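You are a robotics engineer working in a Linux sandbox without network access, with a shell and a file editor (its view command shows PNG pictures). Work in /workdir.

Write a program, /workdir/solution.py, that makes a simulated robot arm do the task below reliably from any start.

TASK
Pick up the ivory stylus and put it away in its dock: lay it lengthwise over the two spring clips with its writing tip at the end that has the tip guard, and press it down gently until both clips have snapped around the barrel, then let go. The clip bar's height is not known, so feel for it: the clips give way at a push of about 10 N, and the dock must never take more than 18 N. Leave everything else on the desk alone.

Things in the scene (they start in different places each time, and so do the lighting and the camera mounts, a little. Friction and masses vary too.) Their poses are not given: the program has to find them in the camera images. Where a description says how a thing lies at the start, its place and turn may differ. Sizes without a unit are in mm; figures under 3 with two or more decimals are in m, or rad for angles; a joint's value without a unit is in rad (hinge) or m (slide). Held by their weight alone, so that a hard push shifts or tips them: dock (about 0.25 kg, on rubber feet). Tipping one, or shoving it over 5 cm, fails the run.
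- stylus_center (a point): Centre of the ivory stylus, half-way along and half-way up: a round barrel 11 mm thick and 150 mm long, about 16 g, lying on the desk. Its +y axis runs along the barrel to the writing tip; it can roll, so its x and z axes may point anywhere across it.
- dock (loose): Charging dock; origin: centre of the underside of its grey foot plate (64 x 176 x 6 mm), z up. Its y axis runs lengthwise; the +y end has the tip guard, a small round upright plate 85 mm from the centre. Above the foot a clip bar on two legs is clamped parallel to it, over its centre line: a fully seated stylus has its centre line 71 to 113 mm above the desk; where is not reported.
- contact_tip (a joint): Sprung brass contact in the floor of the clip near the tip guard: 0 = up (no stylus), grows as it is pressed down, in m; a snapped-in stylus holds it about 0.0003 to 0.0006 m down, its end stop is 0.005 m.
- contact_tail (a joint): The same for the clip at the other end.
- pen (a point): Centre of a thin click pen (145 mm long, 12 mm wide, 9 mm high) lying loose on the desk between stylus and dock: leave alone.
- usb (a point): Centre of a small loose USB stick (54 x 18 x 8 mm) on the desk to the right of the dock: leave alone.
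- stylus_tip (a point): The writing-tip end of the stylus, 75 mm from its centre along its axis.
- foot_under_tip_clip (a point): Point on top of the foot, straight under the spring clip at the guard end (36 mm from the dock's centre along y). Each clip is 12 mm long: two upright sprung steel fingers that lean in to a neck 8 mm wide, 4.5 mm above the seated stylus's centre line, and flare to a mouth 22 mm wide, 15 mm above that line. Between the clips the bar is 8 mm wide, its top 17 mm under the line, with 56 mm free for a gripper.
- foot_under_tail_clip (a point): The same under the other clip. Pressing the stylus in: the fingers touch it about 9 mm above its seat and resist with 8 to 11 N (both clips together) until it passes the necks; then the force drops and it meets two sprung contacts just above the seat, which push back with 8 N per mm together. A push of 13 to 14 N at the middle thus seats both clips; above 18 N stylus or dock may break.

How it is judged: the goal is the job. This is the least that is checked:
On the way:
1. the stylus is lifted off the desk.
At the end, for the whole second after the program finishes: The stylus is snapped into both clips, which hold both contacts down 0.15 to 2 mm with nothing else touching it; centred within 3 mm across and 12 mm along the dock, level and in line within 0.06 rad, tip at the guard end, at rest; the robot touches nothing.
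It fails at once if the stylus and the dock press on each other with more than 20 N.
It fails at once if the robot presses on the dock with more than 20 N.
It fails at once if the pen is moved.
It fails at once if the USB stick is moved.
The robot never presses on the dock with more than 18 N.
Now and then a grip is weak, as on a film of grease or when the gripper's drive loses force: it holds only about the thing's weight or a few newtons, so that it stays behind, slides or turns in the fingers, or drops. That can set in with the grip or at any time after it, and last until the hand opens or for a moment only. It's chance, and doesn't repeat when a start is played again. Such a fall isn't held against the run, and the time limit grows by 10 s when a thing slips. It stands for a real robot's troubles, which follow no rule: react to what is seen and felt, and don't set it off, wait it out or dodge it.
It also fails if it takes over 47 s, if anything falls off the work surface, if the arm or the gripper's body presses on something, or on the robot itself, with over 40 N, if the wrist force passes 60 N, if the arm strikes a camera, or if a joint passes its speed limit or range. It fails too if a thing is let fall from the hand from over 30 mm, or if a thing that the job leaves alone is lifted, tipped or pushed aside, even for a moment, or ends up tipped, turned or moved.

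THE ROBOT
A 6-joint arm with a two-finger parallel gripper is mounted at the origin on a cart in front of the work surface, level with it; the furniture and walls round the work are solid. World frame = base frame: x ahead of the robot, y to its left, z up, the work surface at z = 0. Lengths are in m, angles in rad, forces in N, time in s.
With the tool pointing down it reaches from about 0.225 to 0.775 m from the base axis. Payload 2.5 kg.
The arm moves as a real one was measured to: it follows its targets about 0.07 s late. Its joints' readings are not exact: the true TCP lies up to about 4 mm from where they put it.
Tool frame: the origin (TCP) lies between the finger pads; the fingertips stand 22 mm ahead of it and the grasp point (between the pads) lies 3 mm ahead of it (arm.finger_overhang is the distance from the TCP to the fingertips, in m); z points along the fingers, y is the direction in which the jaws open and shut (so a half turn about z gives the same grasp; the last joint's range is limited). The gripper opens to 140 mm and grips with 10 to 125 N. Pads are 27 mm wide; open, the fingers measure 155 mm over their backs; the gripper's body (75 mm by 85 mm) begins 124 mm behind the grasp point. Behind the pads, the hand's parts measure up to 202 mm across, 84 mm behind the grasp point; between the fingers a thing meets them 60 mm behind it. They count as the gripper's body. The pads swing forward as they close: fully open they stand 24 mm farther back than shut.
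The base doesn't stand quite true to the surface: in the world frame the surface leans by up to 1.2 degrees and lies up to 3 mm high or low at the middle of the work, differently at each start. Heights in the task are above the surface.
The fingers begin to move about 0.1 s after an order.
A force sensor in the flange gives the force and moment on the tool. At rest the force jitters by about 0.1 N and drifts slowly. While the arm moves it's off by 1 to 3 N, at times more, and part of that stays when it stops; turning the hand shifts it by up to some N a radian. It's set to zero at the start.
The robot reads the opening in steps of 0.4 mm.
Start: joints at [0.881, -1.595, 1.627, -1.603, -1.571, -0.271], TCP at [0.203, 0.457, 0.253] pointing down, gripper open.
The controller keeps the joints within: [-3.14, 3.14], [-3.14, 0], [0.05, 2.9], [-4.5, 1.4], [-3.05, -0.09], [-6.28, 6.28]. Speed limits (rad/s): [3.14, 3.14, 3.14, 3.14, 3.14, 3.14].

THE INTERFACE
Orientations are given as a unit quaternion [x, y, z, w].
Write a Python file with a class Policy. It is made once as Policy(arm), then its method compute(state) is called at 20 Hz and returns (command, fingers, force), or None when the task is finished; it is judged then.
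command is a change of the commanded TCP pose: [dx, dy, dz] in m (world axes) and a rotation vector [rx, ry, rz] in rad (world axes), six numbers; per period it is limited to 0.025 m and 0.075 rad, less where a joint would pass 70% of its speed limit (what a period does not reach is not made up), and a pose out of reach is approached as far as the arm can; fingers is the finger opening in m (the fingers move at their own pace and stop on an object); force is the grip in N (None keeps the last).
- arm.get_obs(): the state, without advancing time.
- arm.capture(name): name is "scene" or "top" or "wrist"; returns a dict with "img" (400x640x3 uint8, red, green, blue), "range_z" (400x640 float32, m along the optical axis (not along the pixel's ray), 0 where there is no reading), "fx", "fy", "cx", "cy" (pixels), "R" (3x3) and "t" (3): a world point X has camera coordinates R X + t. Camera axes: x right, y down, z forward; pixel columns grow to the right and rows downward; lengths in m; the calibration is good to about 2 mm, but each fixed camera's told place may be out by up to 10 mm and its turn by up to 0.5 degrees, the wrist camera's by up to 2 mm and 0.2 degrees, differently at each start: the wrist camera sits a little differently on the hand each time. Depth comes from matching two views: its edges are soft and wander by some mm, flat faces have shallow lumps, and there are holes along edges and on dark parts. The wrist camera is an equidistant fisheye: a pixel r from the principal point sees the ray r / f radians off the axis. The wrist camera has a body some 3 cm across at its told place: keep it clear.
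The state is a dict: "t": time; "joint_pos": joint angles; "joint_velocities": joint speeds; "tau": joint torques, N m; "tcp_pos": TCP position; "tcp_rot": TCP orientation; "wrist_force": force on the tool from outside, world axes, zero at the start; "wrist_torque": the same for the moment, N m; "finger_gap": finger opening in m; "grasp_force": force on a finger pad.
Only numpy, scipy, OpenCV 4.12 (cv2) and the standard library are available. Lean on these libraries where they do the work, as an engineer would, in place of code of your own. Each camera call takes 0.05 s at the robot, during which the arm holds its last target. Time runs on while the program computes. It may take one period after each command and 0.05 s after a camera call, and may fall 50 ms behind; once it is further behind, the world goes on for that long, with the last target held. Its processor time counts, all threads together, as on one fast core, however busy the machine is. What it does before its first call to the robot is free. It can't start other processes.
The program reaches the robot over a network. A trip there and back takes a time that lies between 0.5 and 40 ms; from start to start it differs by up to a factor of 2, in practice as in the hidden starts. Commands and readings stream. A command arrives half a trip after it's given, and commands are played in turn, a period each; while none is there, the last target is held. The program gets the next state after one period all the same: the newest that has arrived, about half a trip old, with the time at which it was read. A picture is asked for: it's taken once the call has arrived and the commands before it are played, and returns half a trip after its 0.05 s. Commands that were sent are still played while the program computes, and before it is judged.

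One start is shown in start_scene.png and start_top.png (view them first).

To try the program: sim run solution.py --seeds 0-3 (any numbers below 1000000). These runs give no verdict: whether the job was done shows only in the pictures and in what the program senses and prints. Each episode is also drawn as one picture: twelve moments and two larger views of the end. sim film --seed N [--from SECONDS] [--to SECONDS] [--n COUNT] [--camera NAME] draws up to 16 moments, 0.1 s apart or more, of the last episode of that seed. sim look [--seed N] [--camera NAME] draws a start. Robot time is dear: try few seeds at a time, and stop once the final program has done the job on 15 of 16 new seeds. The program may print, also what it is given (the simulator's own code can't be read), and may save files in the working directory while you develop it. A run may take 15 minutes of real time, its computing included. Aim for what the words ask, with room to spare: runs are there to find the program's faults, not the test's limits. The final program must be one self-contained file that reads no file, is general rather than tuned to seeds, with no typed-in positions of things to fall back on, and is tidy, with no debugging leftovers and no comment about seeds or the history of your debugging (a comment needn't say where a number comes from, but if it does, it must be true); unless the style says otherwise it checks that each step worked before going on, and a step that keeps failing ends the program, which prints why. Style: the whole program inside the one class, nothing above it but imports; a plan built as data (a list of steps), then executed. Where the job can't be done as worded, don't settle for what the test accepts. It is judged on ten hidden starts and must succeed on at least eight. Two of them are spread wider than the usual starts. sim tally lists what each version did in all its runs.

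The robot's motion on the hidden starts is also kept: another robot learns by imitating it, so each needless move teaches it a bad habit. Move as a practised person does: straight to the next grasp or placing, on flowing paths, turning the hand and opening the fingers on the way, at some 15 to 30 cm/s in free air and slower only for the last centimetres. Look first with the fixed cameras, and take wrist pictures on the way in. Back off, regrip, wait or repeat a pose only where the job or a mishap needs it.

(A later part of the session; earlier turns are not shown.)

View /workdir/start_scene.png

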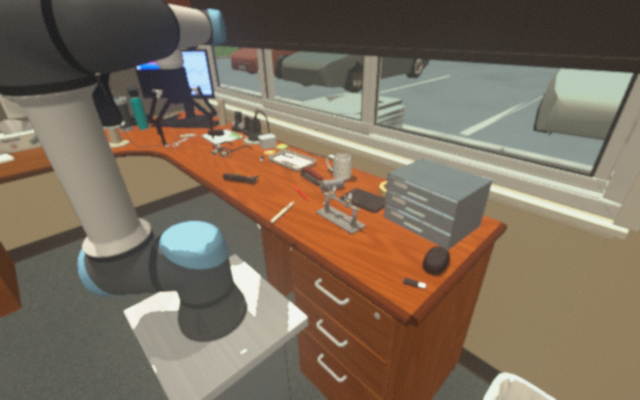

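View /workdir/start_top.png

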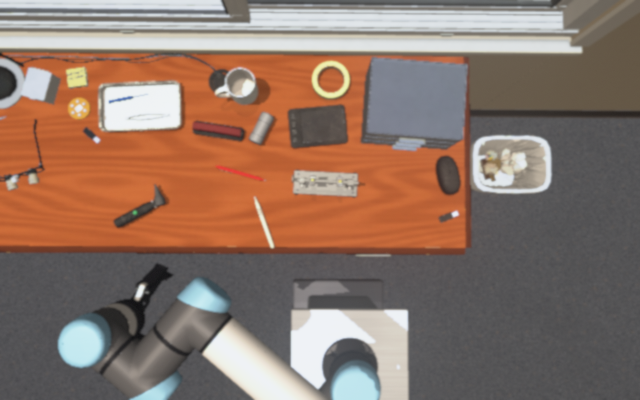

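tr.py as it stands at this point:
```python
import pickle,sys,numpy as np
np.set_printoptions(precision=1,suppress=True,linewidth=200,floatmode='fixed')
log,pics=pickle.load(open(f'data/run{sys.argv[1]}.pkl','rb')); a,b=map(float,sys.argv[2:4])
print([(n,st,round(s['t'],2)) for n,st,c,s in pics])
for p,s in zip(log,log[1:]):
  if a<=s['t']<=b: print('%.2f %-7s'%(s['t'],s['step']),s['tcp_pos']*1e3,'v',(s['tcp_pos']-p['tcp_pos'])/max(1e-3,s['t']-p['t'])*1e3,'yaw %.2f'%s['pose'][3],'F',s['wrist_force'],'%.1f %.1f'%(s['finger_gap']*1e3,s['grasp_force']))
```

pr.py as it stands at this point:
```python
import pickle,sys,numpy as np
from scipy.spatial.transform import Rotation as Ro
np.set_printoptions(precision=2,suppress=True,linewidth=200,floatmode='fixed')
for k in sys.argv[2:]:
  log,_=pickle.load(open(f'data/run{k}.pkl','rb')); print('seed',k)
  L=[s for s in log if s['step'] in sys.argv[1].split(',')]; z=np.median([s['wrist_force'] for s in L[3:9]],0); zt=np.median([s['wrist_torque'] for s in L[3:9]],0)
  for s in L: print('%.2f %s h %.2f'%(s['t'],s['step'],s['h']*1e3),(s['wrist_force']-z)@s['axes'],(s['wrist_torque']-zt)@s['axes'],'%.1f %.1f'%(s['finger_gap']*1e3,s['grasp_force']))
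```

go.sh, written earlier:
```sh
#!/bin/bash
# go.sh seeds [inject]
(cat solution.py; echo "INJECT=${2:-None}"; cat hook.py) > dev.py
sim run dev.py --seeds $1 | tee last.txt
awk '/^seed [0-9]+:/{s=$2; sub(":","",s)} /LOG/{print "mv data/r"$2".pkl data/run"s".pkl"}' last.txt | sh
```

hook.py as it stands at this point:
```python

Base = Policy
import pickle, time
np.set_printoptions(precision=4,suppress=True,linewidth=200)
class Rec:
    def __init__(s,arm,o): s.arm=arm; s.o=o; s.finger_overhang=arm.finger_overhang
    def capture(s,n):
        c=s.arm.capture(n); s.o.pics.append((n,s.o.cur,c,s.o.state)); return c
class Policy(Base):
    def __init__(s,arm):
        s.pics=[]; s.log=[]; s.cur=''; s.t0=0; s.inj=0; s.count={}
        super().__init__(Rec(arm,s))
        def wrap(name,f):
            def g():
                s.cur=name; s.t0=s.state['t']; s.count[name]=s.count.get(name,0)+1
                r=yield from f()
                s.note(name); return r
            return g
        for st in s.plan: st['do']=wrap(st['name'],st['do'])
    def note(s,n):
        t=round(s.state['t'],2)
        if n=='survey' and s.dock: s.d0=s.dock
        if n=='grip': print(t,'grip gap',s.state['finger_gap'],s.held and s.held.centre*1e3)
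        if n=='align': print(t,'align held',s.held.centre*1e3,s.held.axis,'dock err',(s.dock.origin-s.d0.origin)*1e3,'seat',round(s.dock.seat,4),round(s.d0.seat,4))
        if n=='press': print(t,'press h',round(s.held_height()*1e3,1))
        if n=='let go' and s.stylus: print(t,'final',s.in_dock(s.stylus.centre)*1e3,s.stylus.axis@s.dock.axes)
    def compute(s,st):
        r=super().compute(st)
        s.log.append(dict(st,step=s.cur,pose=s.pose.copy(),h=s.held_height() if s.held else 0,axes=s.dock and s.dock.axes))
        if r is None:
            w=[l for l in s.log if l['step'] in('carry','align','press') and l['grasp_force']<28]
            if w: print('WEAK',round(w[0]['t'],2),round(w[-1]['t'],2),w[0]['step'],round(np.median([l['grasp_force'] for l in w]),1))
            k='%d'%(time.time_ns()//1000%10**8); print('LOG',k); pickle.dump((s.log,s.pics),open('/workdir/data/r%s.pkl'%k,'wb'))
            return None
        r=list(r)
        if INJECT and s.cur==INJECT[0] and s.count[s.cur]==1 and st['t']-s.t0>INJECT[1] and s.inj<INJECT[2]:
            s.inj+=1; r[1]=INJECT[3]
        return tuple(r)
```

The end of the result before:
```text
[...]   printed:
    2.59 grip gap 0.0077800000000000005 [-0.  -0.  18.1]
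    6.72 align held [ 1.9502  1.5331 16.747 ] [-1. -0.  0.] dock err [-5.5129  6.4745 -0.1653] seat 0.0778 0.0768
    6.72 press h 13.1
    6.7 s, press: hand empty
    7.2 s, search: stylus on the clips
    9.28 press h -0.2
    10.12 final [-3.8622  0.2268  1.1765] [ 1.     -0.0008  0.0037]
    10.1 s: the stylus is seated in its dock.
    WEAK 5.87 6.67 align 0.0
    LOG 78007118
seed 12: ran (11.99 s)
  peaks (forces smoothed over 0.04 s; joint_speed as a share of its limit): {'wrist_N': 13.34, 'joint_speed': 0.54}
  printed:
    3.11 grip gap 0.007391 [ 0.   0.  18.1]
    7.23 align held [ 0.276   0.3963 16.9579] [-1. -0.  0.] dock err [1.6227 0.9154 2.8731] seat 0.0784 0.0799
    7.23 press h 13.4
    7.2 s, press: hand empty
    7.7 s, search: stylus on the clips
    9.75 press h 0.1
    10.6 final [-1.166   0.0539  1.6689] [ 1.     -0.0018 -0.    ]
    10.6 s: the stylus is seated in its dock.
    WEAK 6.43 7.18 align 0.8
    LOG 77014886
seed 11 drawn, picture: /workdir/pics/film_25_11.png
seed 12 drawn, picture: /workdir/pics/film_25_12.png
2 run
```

```bash
cd /workdir; python3 tr.py 11 2.1 2.8;python3 tr.py 11 6.6 9.3 | awk 'NR%2'; python3 - <<'E'
s=open('/workdir/hook.py').read()
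s=s.replace("st['t']-s.t0>INJECT[1] and","(st['t']-s.t0>INJECT[1] if INJECT[1]>=0 else np.linalg.norm((s.pose[:3]-s.dock.origin)[:2])<-INJECT[1]) and")
open('/workdir/hook.py','w').write(s)
E
./go.sh 13-15 '("carry",-0.15,4,0.016)'; ./go.sh 16-18 '("carry",-0.08,4,0.016)'
```

```text
[('top', 'survey', 0.0), ('scene', 'survey', 0.0), ('wrist', 'survey', 0.0), ('wrist', 'reach', 1.27), ('wrist', 'align', 5.59), ('wrist', 'search', 7.17), ('wrist', 'regrip', 7.29), ('wrist', 'let go', 10.12)]
2.14 reach   [461.5 363.6  22.1] v [  0.6   0.7 -41.8] yaw 1.43 F [ 1.0 -0.2  0.9] 28.0 0.0
2.19 reach   [461.5 363.6  20.0] v [  0.1   0.2 -40.8] yaw 1.43 F [ 0.8 -0.2  0.4] 28.0 0.0
2.24 reach   [461.5 363.6  18.1] v [ -0.4  -0.4 -37.6] yaw 1.43 F [ 0.4 -0.4  0.5] 28.0 0.0
2.29 reach   [461.5 363.6  16.7] v [ -0.4  -0.4 -29.2] yaw 1.43 F [ 0.4 -0.9  0.3] 28.0 0.0
2.34 grip    [461.5 363.6  15.8] v [ -0.1   0.2 -17.6] yaw 1.43 F [ 0.4 -0.7  0.3] 28.0 0.0
2.39 grip    [461.5 363.6  15.4] v [-0.1 -0.1 -8.2] yaw 1.43 F [ 1.2 -0.4  0.3] 28.0 0.0
2.44 grip    [461.5 363.6  15.3] v [ 0.3  0.1 -2.0] yaw 1.43 F [ 0.6 -0.0  0.8] 28.0 0.0
2.49 grip    [461.5 363.6  15.3] v [0.8 0.4 0.8] yaw 1.43 F [ 0.6 -0.2  0.9] 24.1 0.0
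2.54 grip    [460.9 363.9  15.4] v [-12.2   5.6   1.9] yaw 1.43 F [ 1.2 -1.1  3.7] 12.1 2.5
2.59 carry   [461.1 364.0  15.6] v [4.4 1.3 4.2] yaw 1.43 F [-5.5  0.5  6.3] 7.8 47.0
2.64 carry   [461.1 364.0  15.6] v [ 0.3 -0.0 -0.3] yaw 1.43 F [-5.2  0.2  7.4] 7.8 47.7
2.69 carry   [461.3 363.8  15.8] v [ 2.1 -2.6  3.5] yaw 1.43 F [ 0.4 -0.5 -0.2] 7.8 46.0
2.74 carry   [461.3 363.6  16.9] v [ 1.3 -4.9 22.6] yaw 1.43 F [ 0.5 -0.3 -1.1] 7.8 46.0
2.79 carry   [461.2 363.4  20.2] v [-2.5 -2.6 66.4] yaw 1.43 F [ 1.3 -0.7 -0.8] 7.8 46.0
[('top', 'survey', 0.0), ('scene', 'survey', 0.0), ('wrist', 'survey', 0.0), ('wrist', 'reach', 1.27), ('wrist', 'align', 5.59), ('wrist', 'search', 7.17), ('wrist', 'regrip', 7.29), ('wrist', 'let go', 10.12)]
6.67 align   [ 431.7 -109.7  102.9] v [-0.2  0.4 -7.2] yaw 4.37 F [0.1 3.3 0.6] 0.0 0.0
6.77 search  [ 431.7 -109.7  102.2] v [ 0.0 -0.2 -6.6] yaw 4.37 F [0.1 3.1 0.1] 0.0 0.0
6.87 search  [ 431.7 -109.7  102.0] v [ 0.2 -0.2 -0.6] yaw 4.37 F [0.1 3.3 0.3] 0.0 0.0
6.97 search  [ 431.7 -109.7  102.0] v [ 0.3 -0.1  0.5] yaw 4.37 F [ 0.6  3.1 -0.0] 0.0 0.0
7.07 search  [ 431.7 -109.7  102.0] v [0.3 0.0 0.2] yaw 4.37 F [ 0.3  3.3 -0.3] 3.9 0.0
7.17 regrip  [ 431.7 -109.7  102.0] v [ 0.0  0.2 -0.2] yaw 4.37 F [ 0.4  3.3 -0.3] 26.8 0.0
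7.42 regrip  [ 431.7 -109.7  102.0] v [-0.0  0.0  0.0] yaw 4.37 F [ 0.3  3.6 -0.1] 28.0 0.0
7.53 regrip  [ 431.5 -110.2  102.0] v [-2.5 -7.3  0.2] yaw 4.37 F [ 0.6  3.5 -0.1] 28.0 0.0
7.62 regrip  [ 430.7 -112.6  102.0] v [-10.3 -29.1  -0.0] yaw 4.37 F [0.2 2.8 0.6] 28.0 0.0
7.72 regrip  [ 429.8 -115.4  101.9] v [ -8.0 -23.5  -1.9] yaw 4.37 F [0.2 2.6 0.2] 28.0 0.0
7.83 regrip  [ 429.6 -116.2  100.3] v [ -0.3  -4.1 -23.1] yaw 4.37 F [1.1 2.8 0.5] 28.0 0.0
7.92 regrip  [ 429.5 -116.2   95.7] v [ -0.4   0.5 -50.5] yaw 4.37 F [-0.0  3.1  0.9] 28.0 0.0
8.03 regrip  [ 429.4 -116.1   91.9] v [ -0.5   0.3 -30.0] yaw 4.37 F [0.2 2.6 0.1] 28.0 0.0
8.12 regrip  [ 429.4 -116.1   91.1] v [ 0.8 -0.6 -3.2] yaw 4.37 F [0.7 2.9 0.9] 28.0 0.0
8.22 regrip  [ 429.5 -116.1   91.1] v [ 0.4 -0.3  0.4] yaw 4.37 F [0.9 2.9 0.8] 28.0 0.0
8.32 regrip  [ 429.5 -116.1   91.1] v [ 0.0 -0.0 -0.0] yaw 4.37 F [1.0 2.8 0.6] 28.0 0.0
8.43 regrip  [ 429.5 -116.1   91.1] v [-0.2 -0.3 -0.0] yaw 4.37 F [0.8 3.2 0.8] 28.0 0.0
8.53 regrip  [ 429.5 -116.1   91.1] v [-0.0  0.0  0.1] yaw 4.37 F [0.8 2.9 0.7] 12.1 0.0
8.62 press   [ 429.5 -116.1   91.2] v [-0.1 -0.1  0.1] yaw 4.37 F [0.2 2.9 2.6] 7.4 46.9
8.72 press   [ 429.6 -116.2   90.9] v [ 0.5 -0.6 -4.2] yaw 4.37 F [-1.1  3.5  6.2] 7.4 47.2
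8.82 press   [ 429.6 -116.2   90.5] v [ 0.3 -0.4 -3.5] yaw 4.37 F [-0.9  3.7  8.8] 7.4 47.5
8.93 press   [ 429.6 -116.2   90.2] v [-0.3  0.1 -2.8] yaw 4.37 F [-1.2  4.0 10.6] 7.4 47.6
9.03 press   [ 429.6 -116.2   90.0] v [-0.3 -0.1 -1.9] yaw 4.37 F [-1.5  4.0 11.9] 7.4 47.8
9.12 press   [ 429.6 -116.2   89.9] v [-0.3  0.1 -1.1] yaw 4.37 F [-1.3  3.6 12.9] 7.4 47.9
9.22 press   [ 429.5 -116.2   89.8] v [-0.5  0.1 -1.2] yaw 4.37 F [-0.8  3.7 13.7] 7.4 47.9
seed 13: ran (16.47 s)
  peaks (forces smoothed over 0.04 s; joint_speed as a share of its limit): {'wrist_N': 12.7, 'joint_speed': 0.58}
  printed:
    2.52 grip gap 0.007391 [ 0.   0.  18.1]
    4.0 s, carry: hand empty
    6.78 grip gap 0.007391 [ 0.      1.6202 18.1   ]
    9.17 align held [-1.3683  1.7887 16.9608] [ 1.  0. -0.] dock err [-3.0604 -4.4955  0.725 ] seat 0.0738 0.0709
    10.57 press h 4.4
    10.6 s, press: stylus slides
    14.29 press h 0.5
    15.09 final [-0.1828 -0.3041  2.0937] [1.     0.0008 0.0027]
    15.1 s: the stylus is seated in its dock.
    WEAK 3.73 10.52 carry 18.5
    LOG 17222366
seed 14: ran (23.69 s)
  peaks (forces smoothed over 0.04 s; joint_speed as a share of its limit): {'wrist_N': 27.65, 'joint_speed': 0.55}
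  printed:
    2.62 grip gap 0.007391 [ 0.  -0.  18.1]
    5.0 s, carry: hand empty
    9.73 grip gap 0.007391 [-29.9664   0.2912  21.7558]
    10.4 s, carry: stylus askew in the hand
    15.84 grip gap 0.007391 [-0.      1.0747 18.1   ]
    18.77 align held [ 0.1768  1.1283 16.5977] [-1. -0. -0.] dock err [-5.7567  4.5747 -0.0706] seat 0.0981 0.0974
    21.52 press h 0.5
    22.32 final [ 0.5948 -0.1936  1.7458] [ 1.     -0.0033  0.0011]
    22.3 s: the stylus is seated in its dock.
    WEAK 4.72 4.99 carry 0.0
    LOG 16393633
seed 15: ran (19.85 s)
  peaks (forces smoothed over 0.04 s; joint_speed as a share of its limit): {'wrist_N': 12.88, 'joint_speed': 0.44}
  printed:
    2.94 grip gap 0.007391 [-0.   0.  18.1]
    5.4 s, carry: hand empty
    7.1 s, search: stylus not seen
    11.29 grip gap 0.007391 [-0.    -1.411 18.1  ]
    13.92 align held [ 0.8515 -1.3386 17.1433] [-1. -0. -0.] dock err [-6.973   6.9914  1.4814] seat 0.0943 0.0926
    17.62 press h -4.2
    18.47 final [ 1.3167 -0.0603  1.9972] [ 1.      0.0025 -0.0055]
    18.5 s: the stylus is seated in its dock.
    WEAK 5.09 15.22 carry 1.8
    LOG 19271258
seed 13 drawn, picture: /workdir/pics/film_28_13.png
seed 14 drawn, picture: /workdir/pics/film_28_14.png
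seed 15 drawn, picture: /workdir/pics/film_28_15.png
3 run
seed 16: stopped at 15.67 s: the force at the wrist passed 60 N (15.67 s)
  peaks (forces smoothed over 0.04 s; joint_speed as a share of its limit): {'wrist_N': 80.08, 'joint_speed': 0.5}
  printed:
    2.92 grip gap 0.007391 [-0.  -0.  18.1]
    5.05 align held [27.5096 -2.5204 64.7809] [ 0.9983 -0.     -0.0581] dock err [0. 0. 0.] seat 0.0981 0.0981
    5.0 s, align: stylus askew in the hand
    10.8 s, search: stylus not seen
    12.3 s, search: stylus not seen
    13.8 s, search: stylus not seen
seed 17: stopped at 13.94 s: the force at the wrist passed 60 N (13.94 s)
  peaks (forces smoothed over 0.04 s; joint_speed as a share of its limit): {'wrist_N': 85.82, 'joint_speed': 0.58}
  printed:
    2.59 grip gap 0.007391 [-0.   0.  18.1]
    4.17 align held [-1.2151  0.4172 20.3632] [0. 0. 1.] dock err [0. 0. 0.] seat 0.079 0.079
    4.2 s, align: stylus askew in the hand
    11.8 s, search: stylus not seen
seed 18: ran (13.32 s)
  peaks (forces smoothed over 0.04 s; joint_speed as a share of its limit): {'wrist_N': 3.79, 'joint_speed': 0.3}
  printed:
    2.54 grip gap 0.007391 [ 0.   0.  18.1]
    4.9 s, carry: hand empty
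    6.6 s, search: stylus not seen
    8.2 s, reach: no room for the hand
    9.4 s, reach: no room for the hand
    10.6 s, reach: no room for the hand
    11.8 s, reach: no room for the hand
    Giving up: 'search' was tried 5 times; last fault: no room for the hand.
    WEAK 4.54 4.82 carry 0.0
    LOG 46735728
seed 16 drawn, picture: /workdir/pics/film_31_16.png
seed 17 drawn, picture: /workdir/pics/film_31_17.png
seed 18 drawn, picture: /workdir/pics/film_31_18.png
3 run
```

View /workdir/pics/film_31_16.png

View /workdir/pics/film_31_17.png

View /workdir/pics/film_31_18.png

```bash
cd /workdir; python3 tr.py 14 8.9 14.5 | awk 'NR%2'; python3 pr.py press,regrip 13 | awk 'NR%3==0'; python3 pr.py press 15 | awk 'NR%3==0'
```

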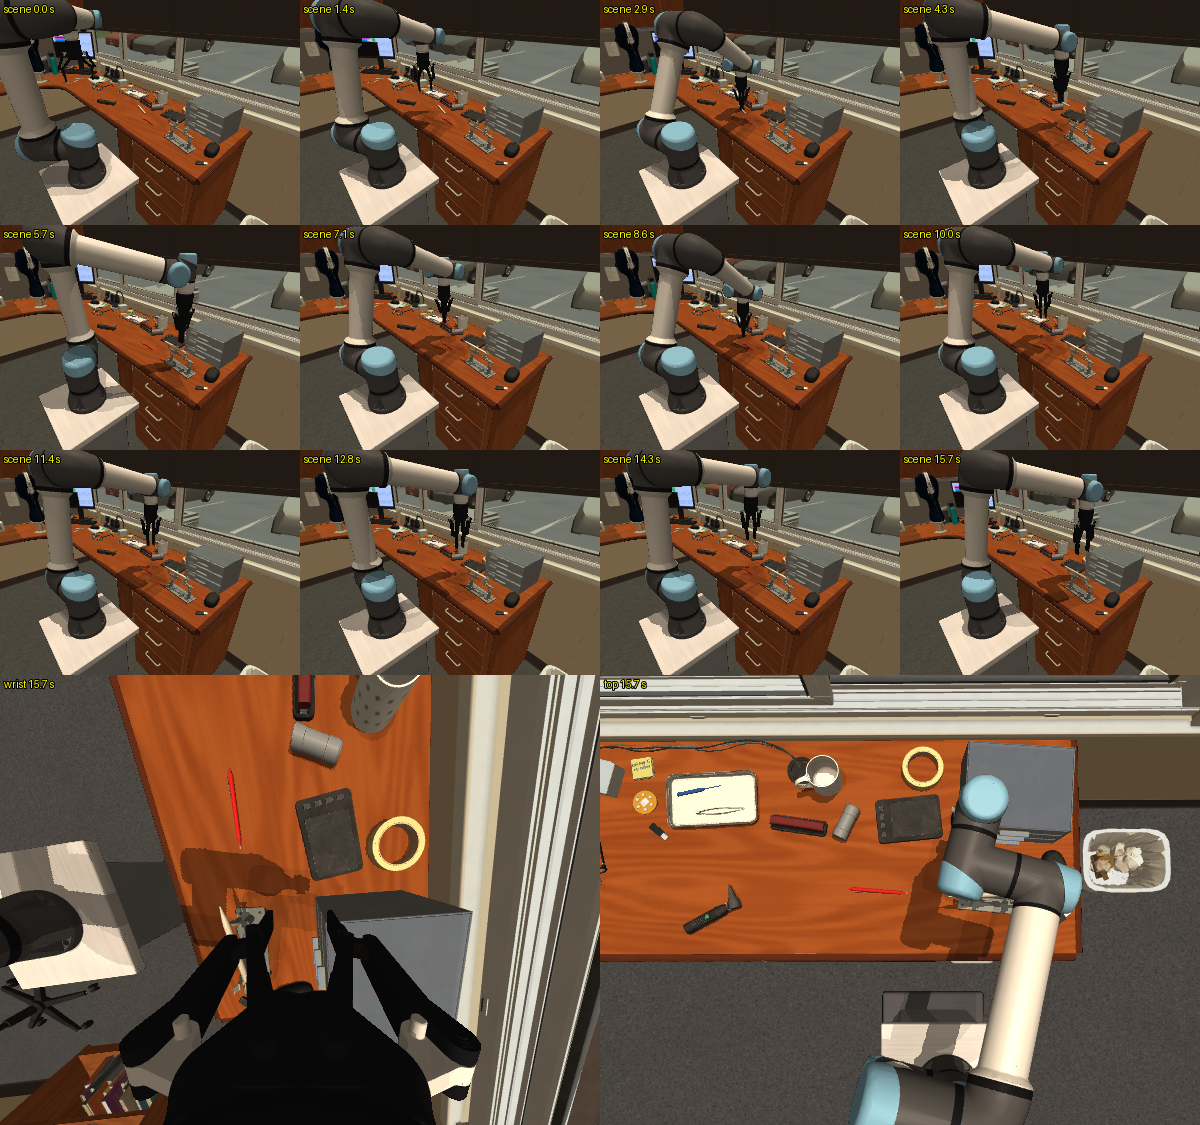

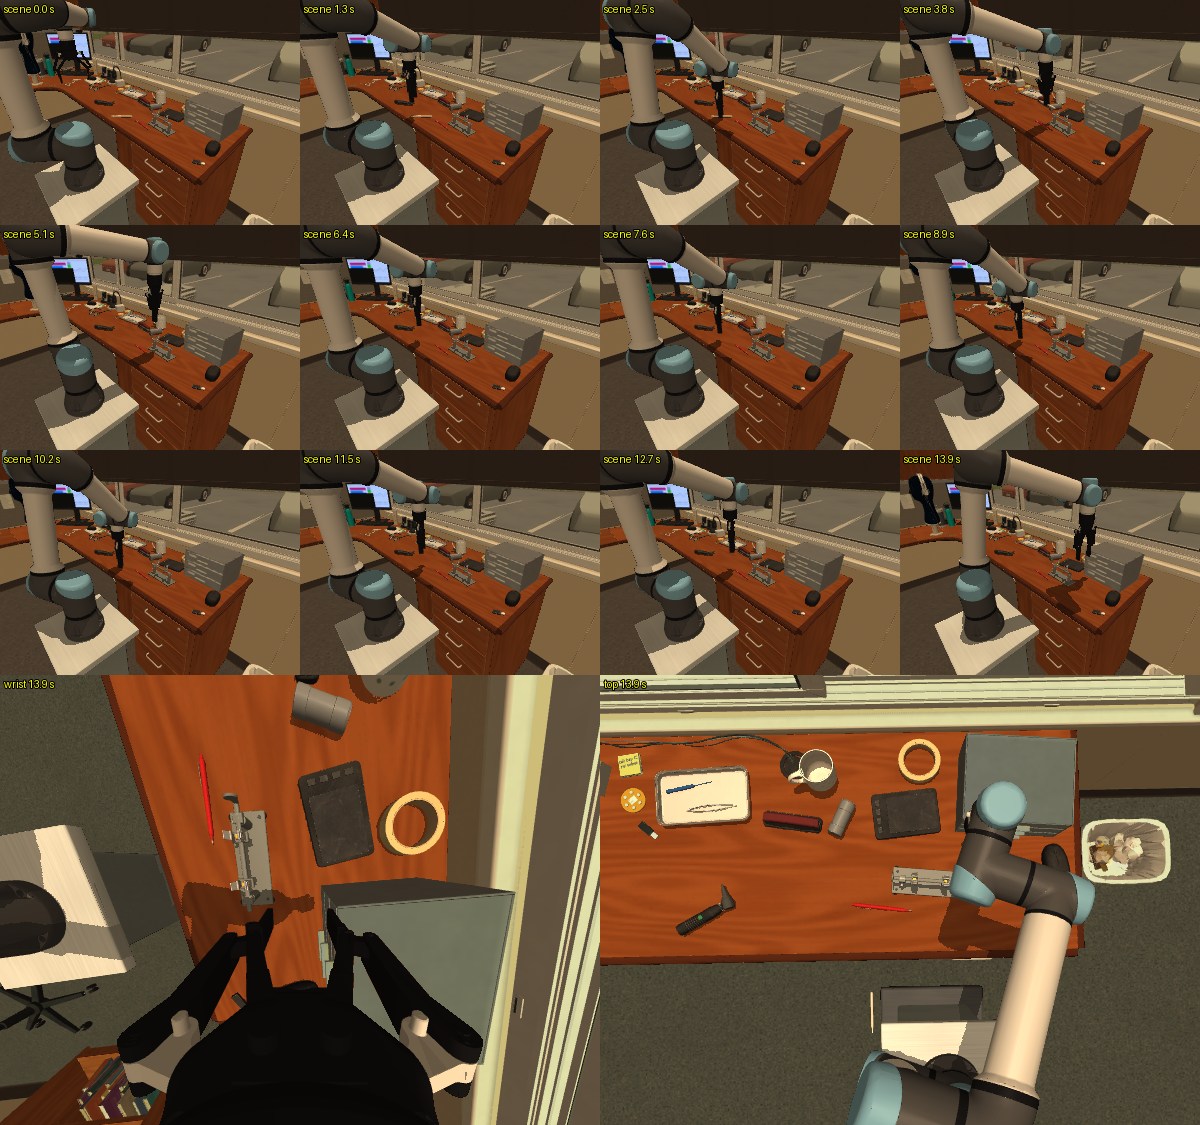

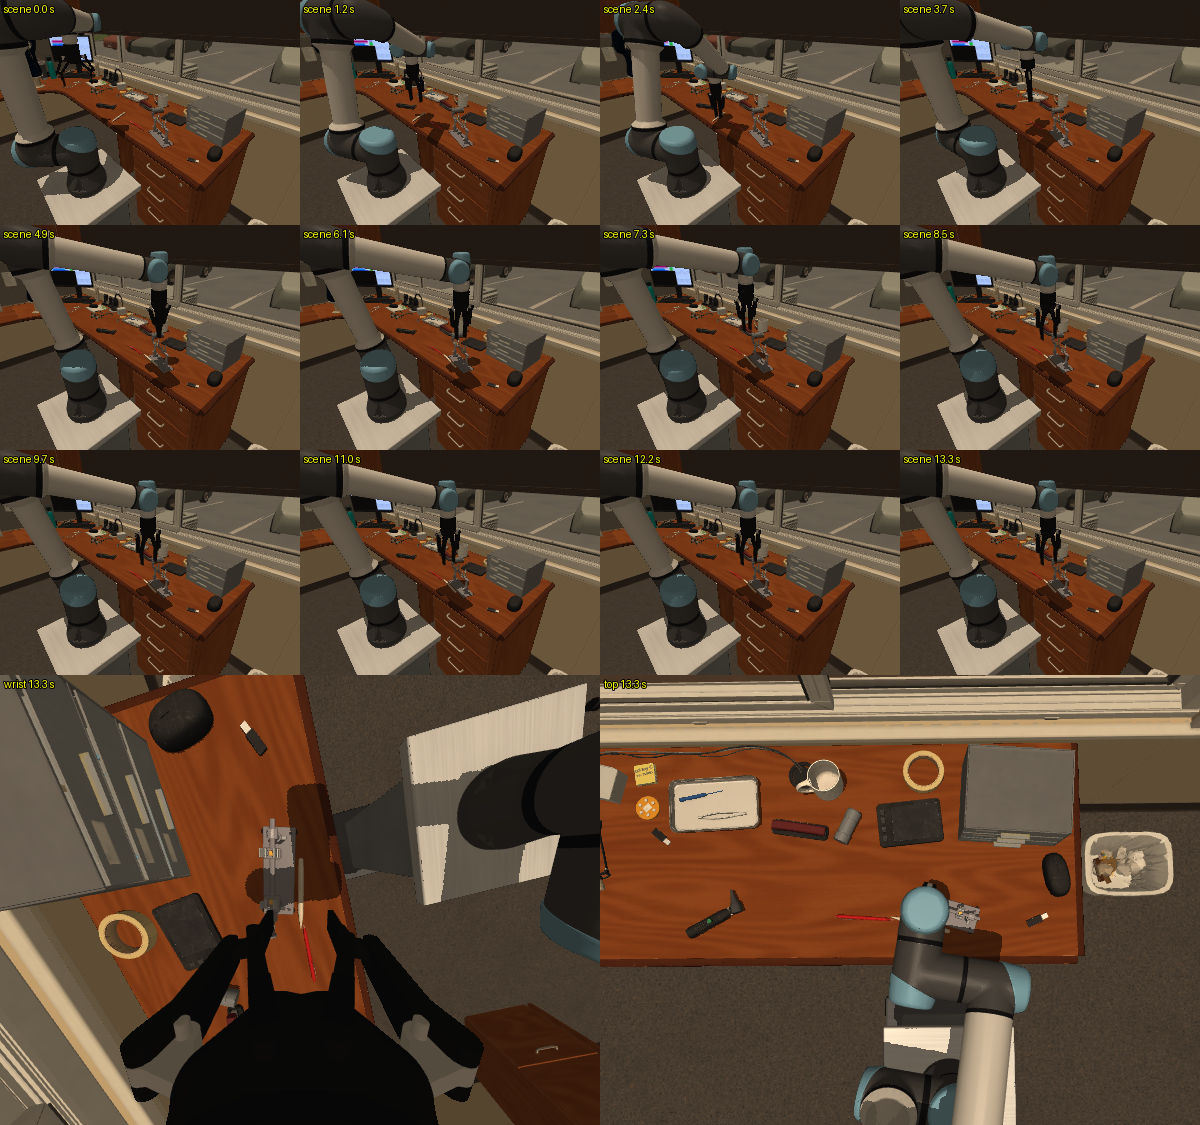

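```text
[('top', 'survey', 0.0), ('scene', 'survey', 0.0), ('wrist', 'survey', 0.0), ('wrist', 'reach', 1.3), ('wrist', 'carry', 4.72), ('wrist', 'search', 5.49), ('wrist', 'reach', 7.01), ('wrist', 'carry', 10.43), ('wrist', 'search', 13.45), ('wrist', 'reach', 14.62), ('wrist', 'align', 17.64), ('wrist', 'let go', 22.32)]
8.98 reach   [491.3 113.0  47.4] v [ -0.4   0.2 -97.7] yaw -0.45 F [ 0.3  0.9 -0.1] 19.8 0.0
9.08 reach   [491.3 113.0  38.9] v [ -0.6  -0.2 -78.9] yaw -0.45 F [-0.6  0.9 -1.0] 19.8 0.0
9.18 reach   [491.3 113.0  33.1] v [ -0.3   0.1 -52.6] yaw -0.45 F [-0.6  1.0  0.0] 19.8 0.0
9.28 reach   [491.3 113.0  28.8] v [ -0.4  -0.1 -43.5] yaw -0.45 F [-0.9  0.9  0.8] 19.8 0.0
9.38 reach   [491.3 113.0  24.9] v [ -0.4   0.0 -36.6] yaw -0.45 F [-0.5  0.6 -0.9] 19.8 0.0
9.48 reach   [491.3 113.0  22.7] v [  0.0  -0.1 -15.9] yaw -0.45 F [-0.4  1.6  5.0] 19.8 2.5
9.58 grip    [491.2 113.0  23.1] v [-2.6 -0.9 10.0] yaw -0.45 F [-1.0  0.7  0.4] 19.8 0.0
9.68 grip    [491.3 113.0  23.7] v [ 0.6 -0.1  2.1] yaw -0.45 F [-0.3  0.6  0.7] 14.0 0.0
9.78 carry   [491.4 113.0  23.9] v [-0.3  0.2  0.3] yaw -0.45 F [-0.7  0.8  2.8] 7.4 45.8
9.88 carry   [491.1 113.0  25.6] v [-4.1 -0.3 28.7] yaw -0.45 F [-0.5  0.7 -2.4] 7.4 45.6
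9.98 carry   [490.8 113.0  35.9] v [ -1.4   0.1 131.1] yaw -0.45 F [-0.5  0.9 -2.4] 7.4 45.6
10.08 carry   [491.1 113.0  55.1] v [  3.4   0.4 205.5] yaw -0.45 F [ 0.3  0.2 -1.4] 7.4 45.6
10.18 carry   [491.3 113.0  76.5] v [  1.5   0.2 213.5] yaw -0.45 F [-0.5  0.8 -1.4] 7.4 45.6
10.28 carry   [491.3 113.0  97.7] v [  0.5   0.1 211.9] yaw -0.45 F [-0.5  1.0 -1.2] 7.4 45.6
10.38 carry   [491.3 113.0 118.9] v [  0.0  -0.1 211.7] yaw -0.45 F [-0.8  0.3 -1.4] 7.4 45.6
10.55 set down [491.8 112.6 145.9] v [  4.3  -3.3 141.3] yaw -0.47 F [ 0.3  1.5 -1.0] 7.4 45.6
10.65 set down [490.8 110.8 156.0] v [ -2.0 -22.1 123.6] yaw -0.48 F [-0.0  1.1  0.1] 7.4 45.6
10.75 set down [490.8 109.3 164.3] v [ -0.6 -10.9  63.1] yaw -0.48 F [-0.3  0.9  0.3] 7.4 45.6
10.85 set down [490.6 109.1 165.5] v [-2.6 -0.1  1.0] yaw -0.50 F [-0.2  0.9 -0.9] 7.4 45.6
10.95 set down [490.4 111.7 165.3] v [-2.5 41.2 -1.7] yaw -0.58 F [ 0.3 -0.7 -0.3] 7.4 45.6
11.05 set down [489.8 125.4 165.3] v [ -7.6 172.5   0.0] yaw -0.70 F [ 0.8 -0.3  0.7] 7.4 45.6
11.15 set down [488.6 150.2 165.3] v [-13.1 264.3   0.4] yaw -0.82 F [-0.1 -0.6  1.2] 7.4 45.6
11.25 set down [487.2 177.7 165.3] v [-14.1 275.3   0.3] yaw -0.95 F [ 0.7 -0.1 -0.5] 7.4 45.6
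11.35 set down [485.7 205.2 165.3] v [-14.2 275.1  -0.1] yaw -1.07 F [1.0 0.3 0.7] 7.4 45.6
11.45 set down [484.4 232.6 165.1] v [-13.0 274.8  -3.7] yaw -1.20 F [-0.4  1.0  0.4] 7.4 45.6
11.55 set down [483.2 260.1 161.5] v [-12.5 275.4 -51.4] yaw -1.31 F [-0.9  0.3  0.3] 7.4 45.6
11.65 set down [481.8 287.6 150.9] v [ -14.9  273.5 -122.4] yaw -1.35 F [0.8 1.2 0.2] 7.4 45.6
11.75 set down [480.2 314.9 136.6] v [ -15.7  272.9 -145.3] yaw -1.36 F [-0.3 -0.5  0.3] 7.4 45.6
11.85 set down [478.9 339.8 122.1] v [ -12.5  234.3 -145.2] yaw -1.36 F [ 0.7  3.0 -0.9] 7.4 45.6
11.95 set down [478.0 353.7 107.5] v [  -7.4  102.6 -146.8] yaw -1.36 F [ 0.5  3.1 -0.3] 7.4 45.5
12.05 set down [477.9 356.4  93.1] v [   0.2    9.3 -144.6] yaw -1.36 F [-0.0  1.6 -0.0] 7.4 45.6
12.15 set down [478.0 356.3  78.7] v [   0.8   -1.4 -143.6] yaw -1.36 F [-0.3  1.1  0.0] 7.4 45.6
12.25 set down [478.0 356.2  64.3] v [   0.2   -0.3 -144.2] yaw -1.36 F [-0.4  1.7 -0.1] 7.4 45.6
12.35 set down [478.0 356.2  49.9] v [   0.1   -0.1 -144.0] yaw -1.36 F [ 0.2  1.4 -0.0] 7.4 45.6
12.45 set down [477.9 356.1  36.7] v [  -1.9   -1.3 -124.2] yaw -1.36 F [ 0.3  1.0 -1.2] 7.4 45.5
12.55 set down [477.8 356.1  29.4] v [  0.1  -0.1 -54.7] yaw -1.36 F [ 1.1  1.1 -2.0] 7.4 45.5
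12.65 set down [477.8 356.1  28.0] v [ 1.8  0.9 -4.8] yaw -1.36 F [0.2 0.6 0.1] 7.4 45.6
12.75 set down [478.0 356.2  27.4] v [ 1.2  1.1 -8.7] yaw -1.36 F [0.4 1.1 0.2] 7.4 45.6
12.85 set down [478.0 356.2  25.4] v [ -0.1   0.1 -23.7] yaw -1.36 F [0.3 1.3 0.5] 7.4 45.6
12.95 set down [478.0 356.2  22.5] v [ -0.2  -0.5 -28.7] yaw -1.36 F [-0.5  1.3  0.3] 7.4 45.6
13.05 search  [479.0 356.5  21.7] v [11.7  4.1 -1.2] yaw -1.36 F [-5.8 -2.6 29.4] 7.4 48.2
13.15 search  [478.6 356.4  22.9] v [-4.3 -1.6  9.9] yaw -1.36 F [ 0.1  1.4 -0.0] 7.4 45.6
13.25 search  [478.5 356.3  22.9] v [-0.9 -0.5 -1.4] yaw -1.36 F [ 0.3  1.7 -0.6] 7.4 45.6
13.35 search  [478.4 356.3  22.8] v [-0.3 -0.2 -0.6] yaw -1.36 F [-0.1  1.4 -0.2] 7.4 45.6
13.45 search  [478.4 356.3  22.8] v [0.2 0.2 0.2] yaw -1.36 F [-0.3  1.2  0.1] 25.3 0.0
13.62 search  [478.3 356.3  23.2] v [-1.6 -0.7  7.8] yaw -1.36 F [-0.0  1.3 -1.2] 28.0 0.0
13.72 search  [478.0 356.1  29.6] v [-3.2 -1.8 91.1] yaw -1.36 F [ 0.0 -0.1 -2.3] 28.0 0.0
13.82 search  [478.0 356.1  48.5] v [  2.2   1.2 218.9] yaw -1.36 F [ 0.3  0.2 -2.3] 28.0 0.0
13.93 search  [478.4 356.3  74.1] v [  2.9   1.5 260.7] yaw -1.36 F [ 1.2  1.4 -0.2] 28.0 0.0
14.03 search  [478.5 356.4 100.1] v [  0.1   0.4 258.9] yaw -1.36 F [ 0.4  2.2 -1.4] 28.0 0.0
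14.12 search  [478.5 356.4 125.5] v [  0.7   0.8 250.2] yaw -1.36 F [ 0.7  1.2 -0.6] 28.0 0.0
14.22 search  [478.8 356.5 144.9] v [  2.3   1.1 166.7] yaw -1.36 F [0.1 2.0 1.8] 28.0 0.0
14.32 reach   [478.7 356.6 151.7] v [-2.1  0.2 38.0] yaw -1.36 F [ 1.4  0.8 -0.1] 28.0 0.0
14.43 reach   [478.2 358.5 150.7] v [ -7.5  32.5 -22.4] yaw -1.36 F [ 1.0 -0.7  0.2] 33.8 0.0
9.22 press h 12.66 [ 0.30  0.57 -0.69] [0.18 0.03 0.00] 9.7 18.5
9.37 press h 11.61 [ 0.19  0.83 -1.55] [ 0.17 -0.01 -0.01] 9.7 18.5
9.52 press h 10.75 [-0.08 -0.05  1.67] [-0.07  0.00  0.02] 9.7 18.7
9.67 press h 9.82 [ 0.28 -0.19  1.59] [0.02 0.02 0.02] 9.7 18.5
9.82 press h 8.91 [-0.25  0.11  1.75] [0.07 0.02 0.04] 9.7 18.5
9.97 press h 8.02 [0.43 0.09 1.81] [0.07 0.02 0.01] 9.7 18.5
10.12 press h 7.15 [0.47 0.34 1.82] [0.09 0.03 0.02] 9.7 18.5
10.27 press h 6.25 [0.56 0.14 1.68] [ 0.10 -0.00  0.02] 9.7 18.5
10.42 press h 5.34 [0.27 0.50 1.69] [0.09 0.00 0.01] 9.7 18.5
10.57 regrip h 4.44 [0.39 0.67 1.70] [0.10 0.01 0.02] 9.7 18.5
10.72 regrip h 3.93 [ 0.18  0.06 -1.11] [0.18 0.01 0.00] 15.6 0.0
10.94 regrip h 3.94 [ 0.31  0.43 -1.05] [0.18 0.01 0.01] 28.0 0.0
11.09 regrip h 7.18 [ 0.59  1.03 -0.91] [0.18 0.01 0.01] 28.0 0.0
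11.24 regrip h 10.59 [ 0.43  0.66 -0.78] [ 0.16 -0.01 -0.01] 28.0 0.0
11.39 regrip h 10.68 [ 0.46  0.50 -1.43] [ 0.17 -0.01 -0.01] 28.0 0.0
11.54 regrip h 10.67 [ 0.26  0.59 -1.55] [ 0.18 -0.02  0.00] 28.0 0.0
11.69 regrip h 10.68 [ 0.49 -1.65  0.31] [-0.40  0.01 -0.01] 10.1 11.0
11.84 press h 10.53 [0.19 1.10 3.53] [0.27 0.03 0.00] 7.4 46.8
11.99 press h 10.04 [0.10 1.39 7.37] [0.57 0.01 0.01] 7.4 47.2
12.14 press h 9.61 [-0.05  1.63  7.34] [ 0.49  0.01 -0.00] 7.4 47.2
12.29 press h 9.13 [0.71 1.09 7.30] [ 0.39 -0.01  0.02] 7.4 47.1
12.44 press h 8.63 [0.54 1.22 6.71] [ 0.32 -0.03 -0.00] 7.4 47.1
12.59 press h 8.07 [0.53 0.79 6.04] [ 0.22 -0.03  0.01] 7.4 47.0
12.74 press h 7.43 [0.50 0.36 4.68] [ 0.13 -0.04 -0.02] 7.4 46.8
12.89 press h 6.70 [ 0.52 -0.00  3.91] [ 0.03 -0.02 -0.01] 7.4 46.7
13.04 press h 5.90 [0.47 0.26 2.55] [-0.07  0.00 -0.00] 7.4 46.6
13.19 press h 4.98 [-0.32  0.10  0.55] [-0.15 -0.01  0.01] 7.4 46.4
13.34 press h 3.92 [ 0.32 -0.70 -0.92] [-0.18 -0.00  0.01] 7.4 46.3
13.49 press h 2.81 [ 0.18 -0.40 -2.21] [-0.16  0.02  0.01] 7.4 46.2
13.64 press h 1.89 [0.04 0.52 2.11] [0.19 0.06 0.04] 7.4 46.6
13.79 press h 1.28 [0.02 2.68 7.32] [0.86 0.11 0.00] 7.4 47.1
13.94 press h 0.93 [-0.31  2.88  9.76] [ 0.87  0.16 -0.00] 7.4 47.3
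14.09 press h 0.72 [-0.34  2.94 10.86] [ 0.73  0.18 -0.01] 7.4 47.4
14.24 press h 0.55 [-0.50  1.71 11.71] [ 0.64  0.19 -0.01] 7.4 47.5
13.97 press h 12.72 [ 0.14 -0.13 -1.79] [-0.06 -0.02 -0.05] 7.4 46.1
14.12 press h 11.65 [ 0.09 -0.10 -1.50] [-0.05 -0.01 -0.04] 7.4 46.1
14.27 press h 10.83 [0.02 1.39 4.69] [ 0.40 -0.01  0.02] 7.4 46.6
14.42 press h 10.32 [0.05 0.98 6.80] [ 0.38  0.00 -0.00] 7.4 46.8
14.57 press h 9.86 [-0.00  0.92  6.50] [0.29 0.01 0.02] 7.4 46.8
14.72 press h 9.35 [0.27 0.52 6.39] [0.17 0.03 0.00] 7.4 46.8
14.87 press h 8.70 [-0.03 -0.36  4.63] [ 0.01  0.01 -0.02] 7.4 46.9
15.02 press h 7.63 [-0.27 -1.18 -0.31] [-0.25  0.00 -0.03] 10.9 1.9
15.17 press h 6.61 [ 0.32 -0.53 -0.75] [-0.22  0.01 -0.01] 10.9 1.8
15.32 press h 5.83 [-0.05 -0.30  4.95] [ 0.00 -0.02  0.04] 7.4 49.4
15.47 press h 5.33 [0.06 0.33 7.07] [0.21 0.01 0.01] 7.4 49.6
15.62 press h 4.86 [-0.16  0.13  6.96] [0.17 0.01 0.00] 7.4 49.6
15.77 press h 4.35 [0.01 0.29 6.11] [ 0.11 -0.00 -0.01] 7.4 49.6
15.92 press h 3.77 [-0.40 -0.31  5.43] [ 0.01  0.00 -0.01] 7.4 49.5
16.07 press h 3.11 [ 0.21 -0.17  4.72] [-0.07  0.03 -0.01] 7.4 49.4
16.22 press h 2.38 [ 0.48 -0.80  2.88] [-0.18  0.03 -0.02] 7.4 49.2
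16.37 press h 1.54 [ 0.23 -0.79  1.09] [-0.30  0.05 -0.00] 7.4 49.1
16.52 press h 0.54 [-0.01 -0.79 -0.86] [-0.37  0.02 -0.00] 7.4 48.9
16.67 press h -0.58 [-0.45 -1.33 -1.79] [-0.36  0.01 -0.01] 7.4 48.7
16.82 press h -1.77 [-0.27 -1.40 -2.63] [-0.29  0.02 -0.01] 7.4 48.7
16.97 press h -2.66 [-0.52 -1.06  1.02] [-0.17 -0.01  0.03] 7.4 49.1
17.12 press h -3.25 [-0.14  0.90  6.28] [ 0.47 -0.01 -0.02] 7.4 49.6
17.27 press h -3.65 [0.18 1.70 8.18] [ 0.64 -0.01 -0.02] 7.4 49.8
17.42 press h -3.92 [-0.60  1.36 10.19] [ 0.55  0.00 -0.02] 7.4 50.0
17.57 press h -4.11 [-0.47  0.84 11.06] [ 0.43 -0.03 -0.01] 7.4 50.1
```

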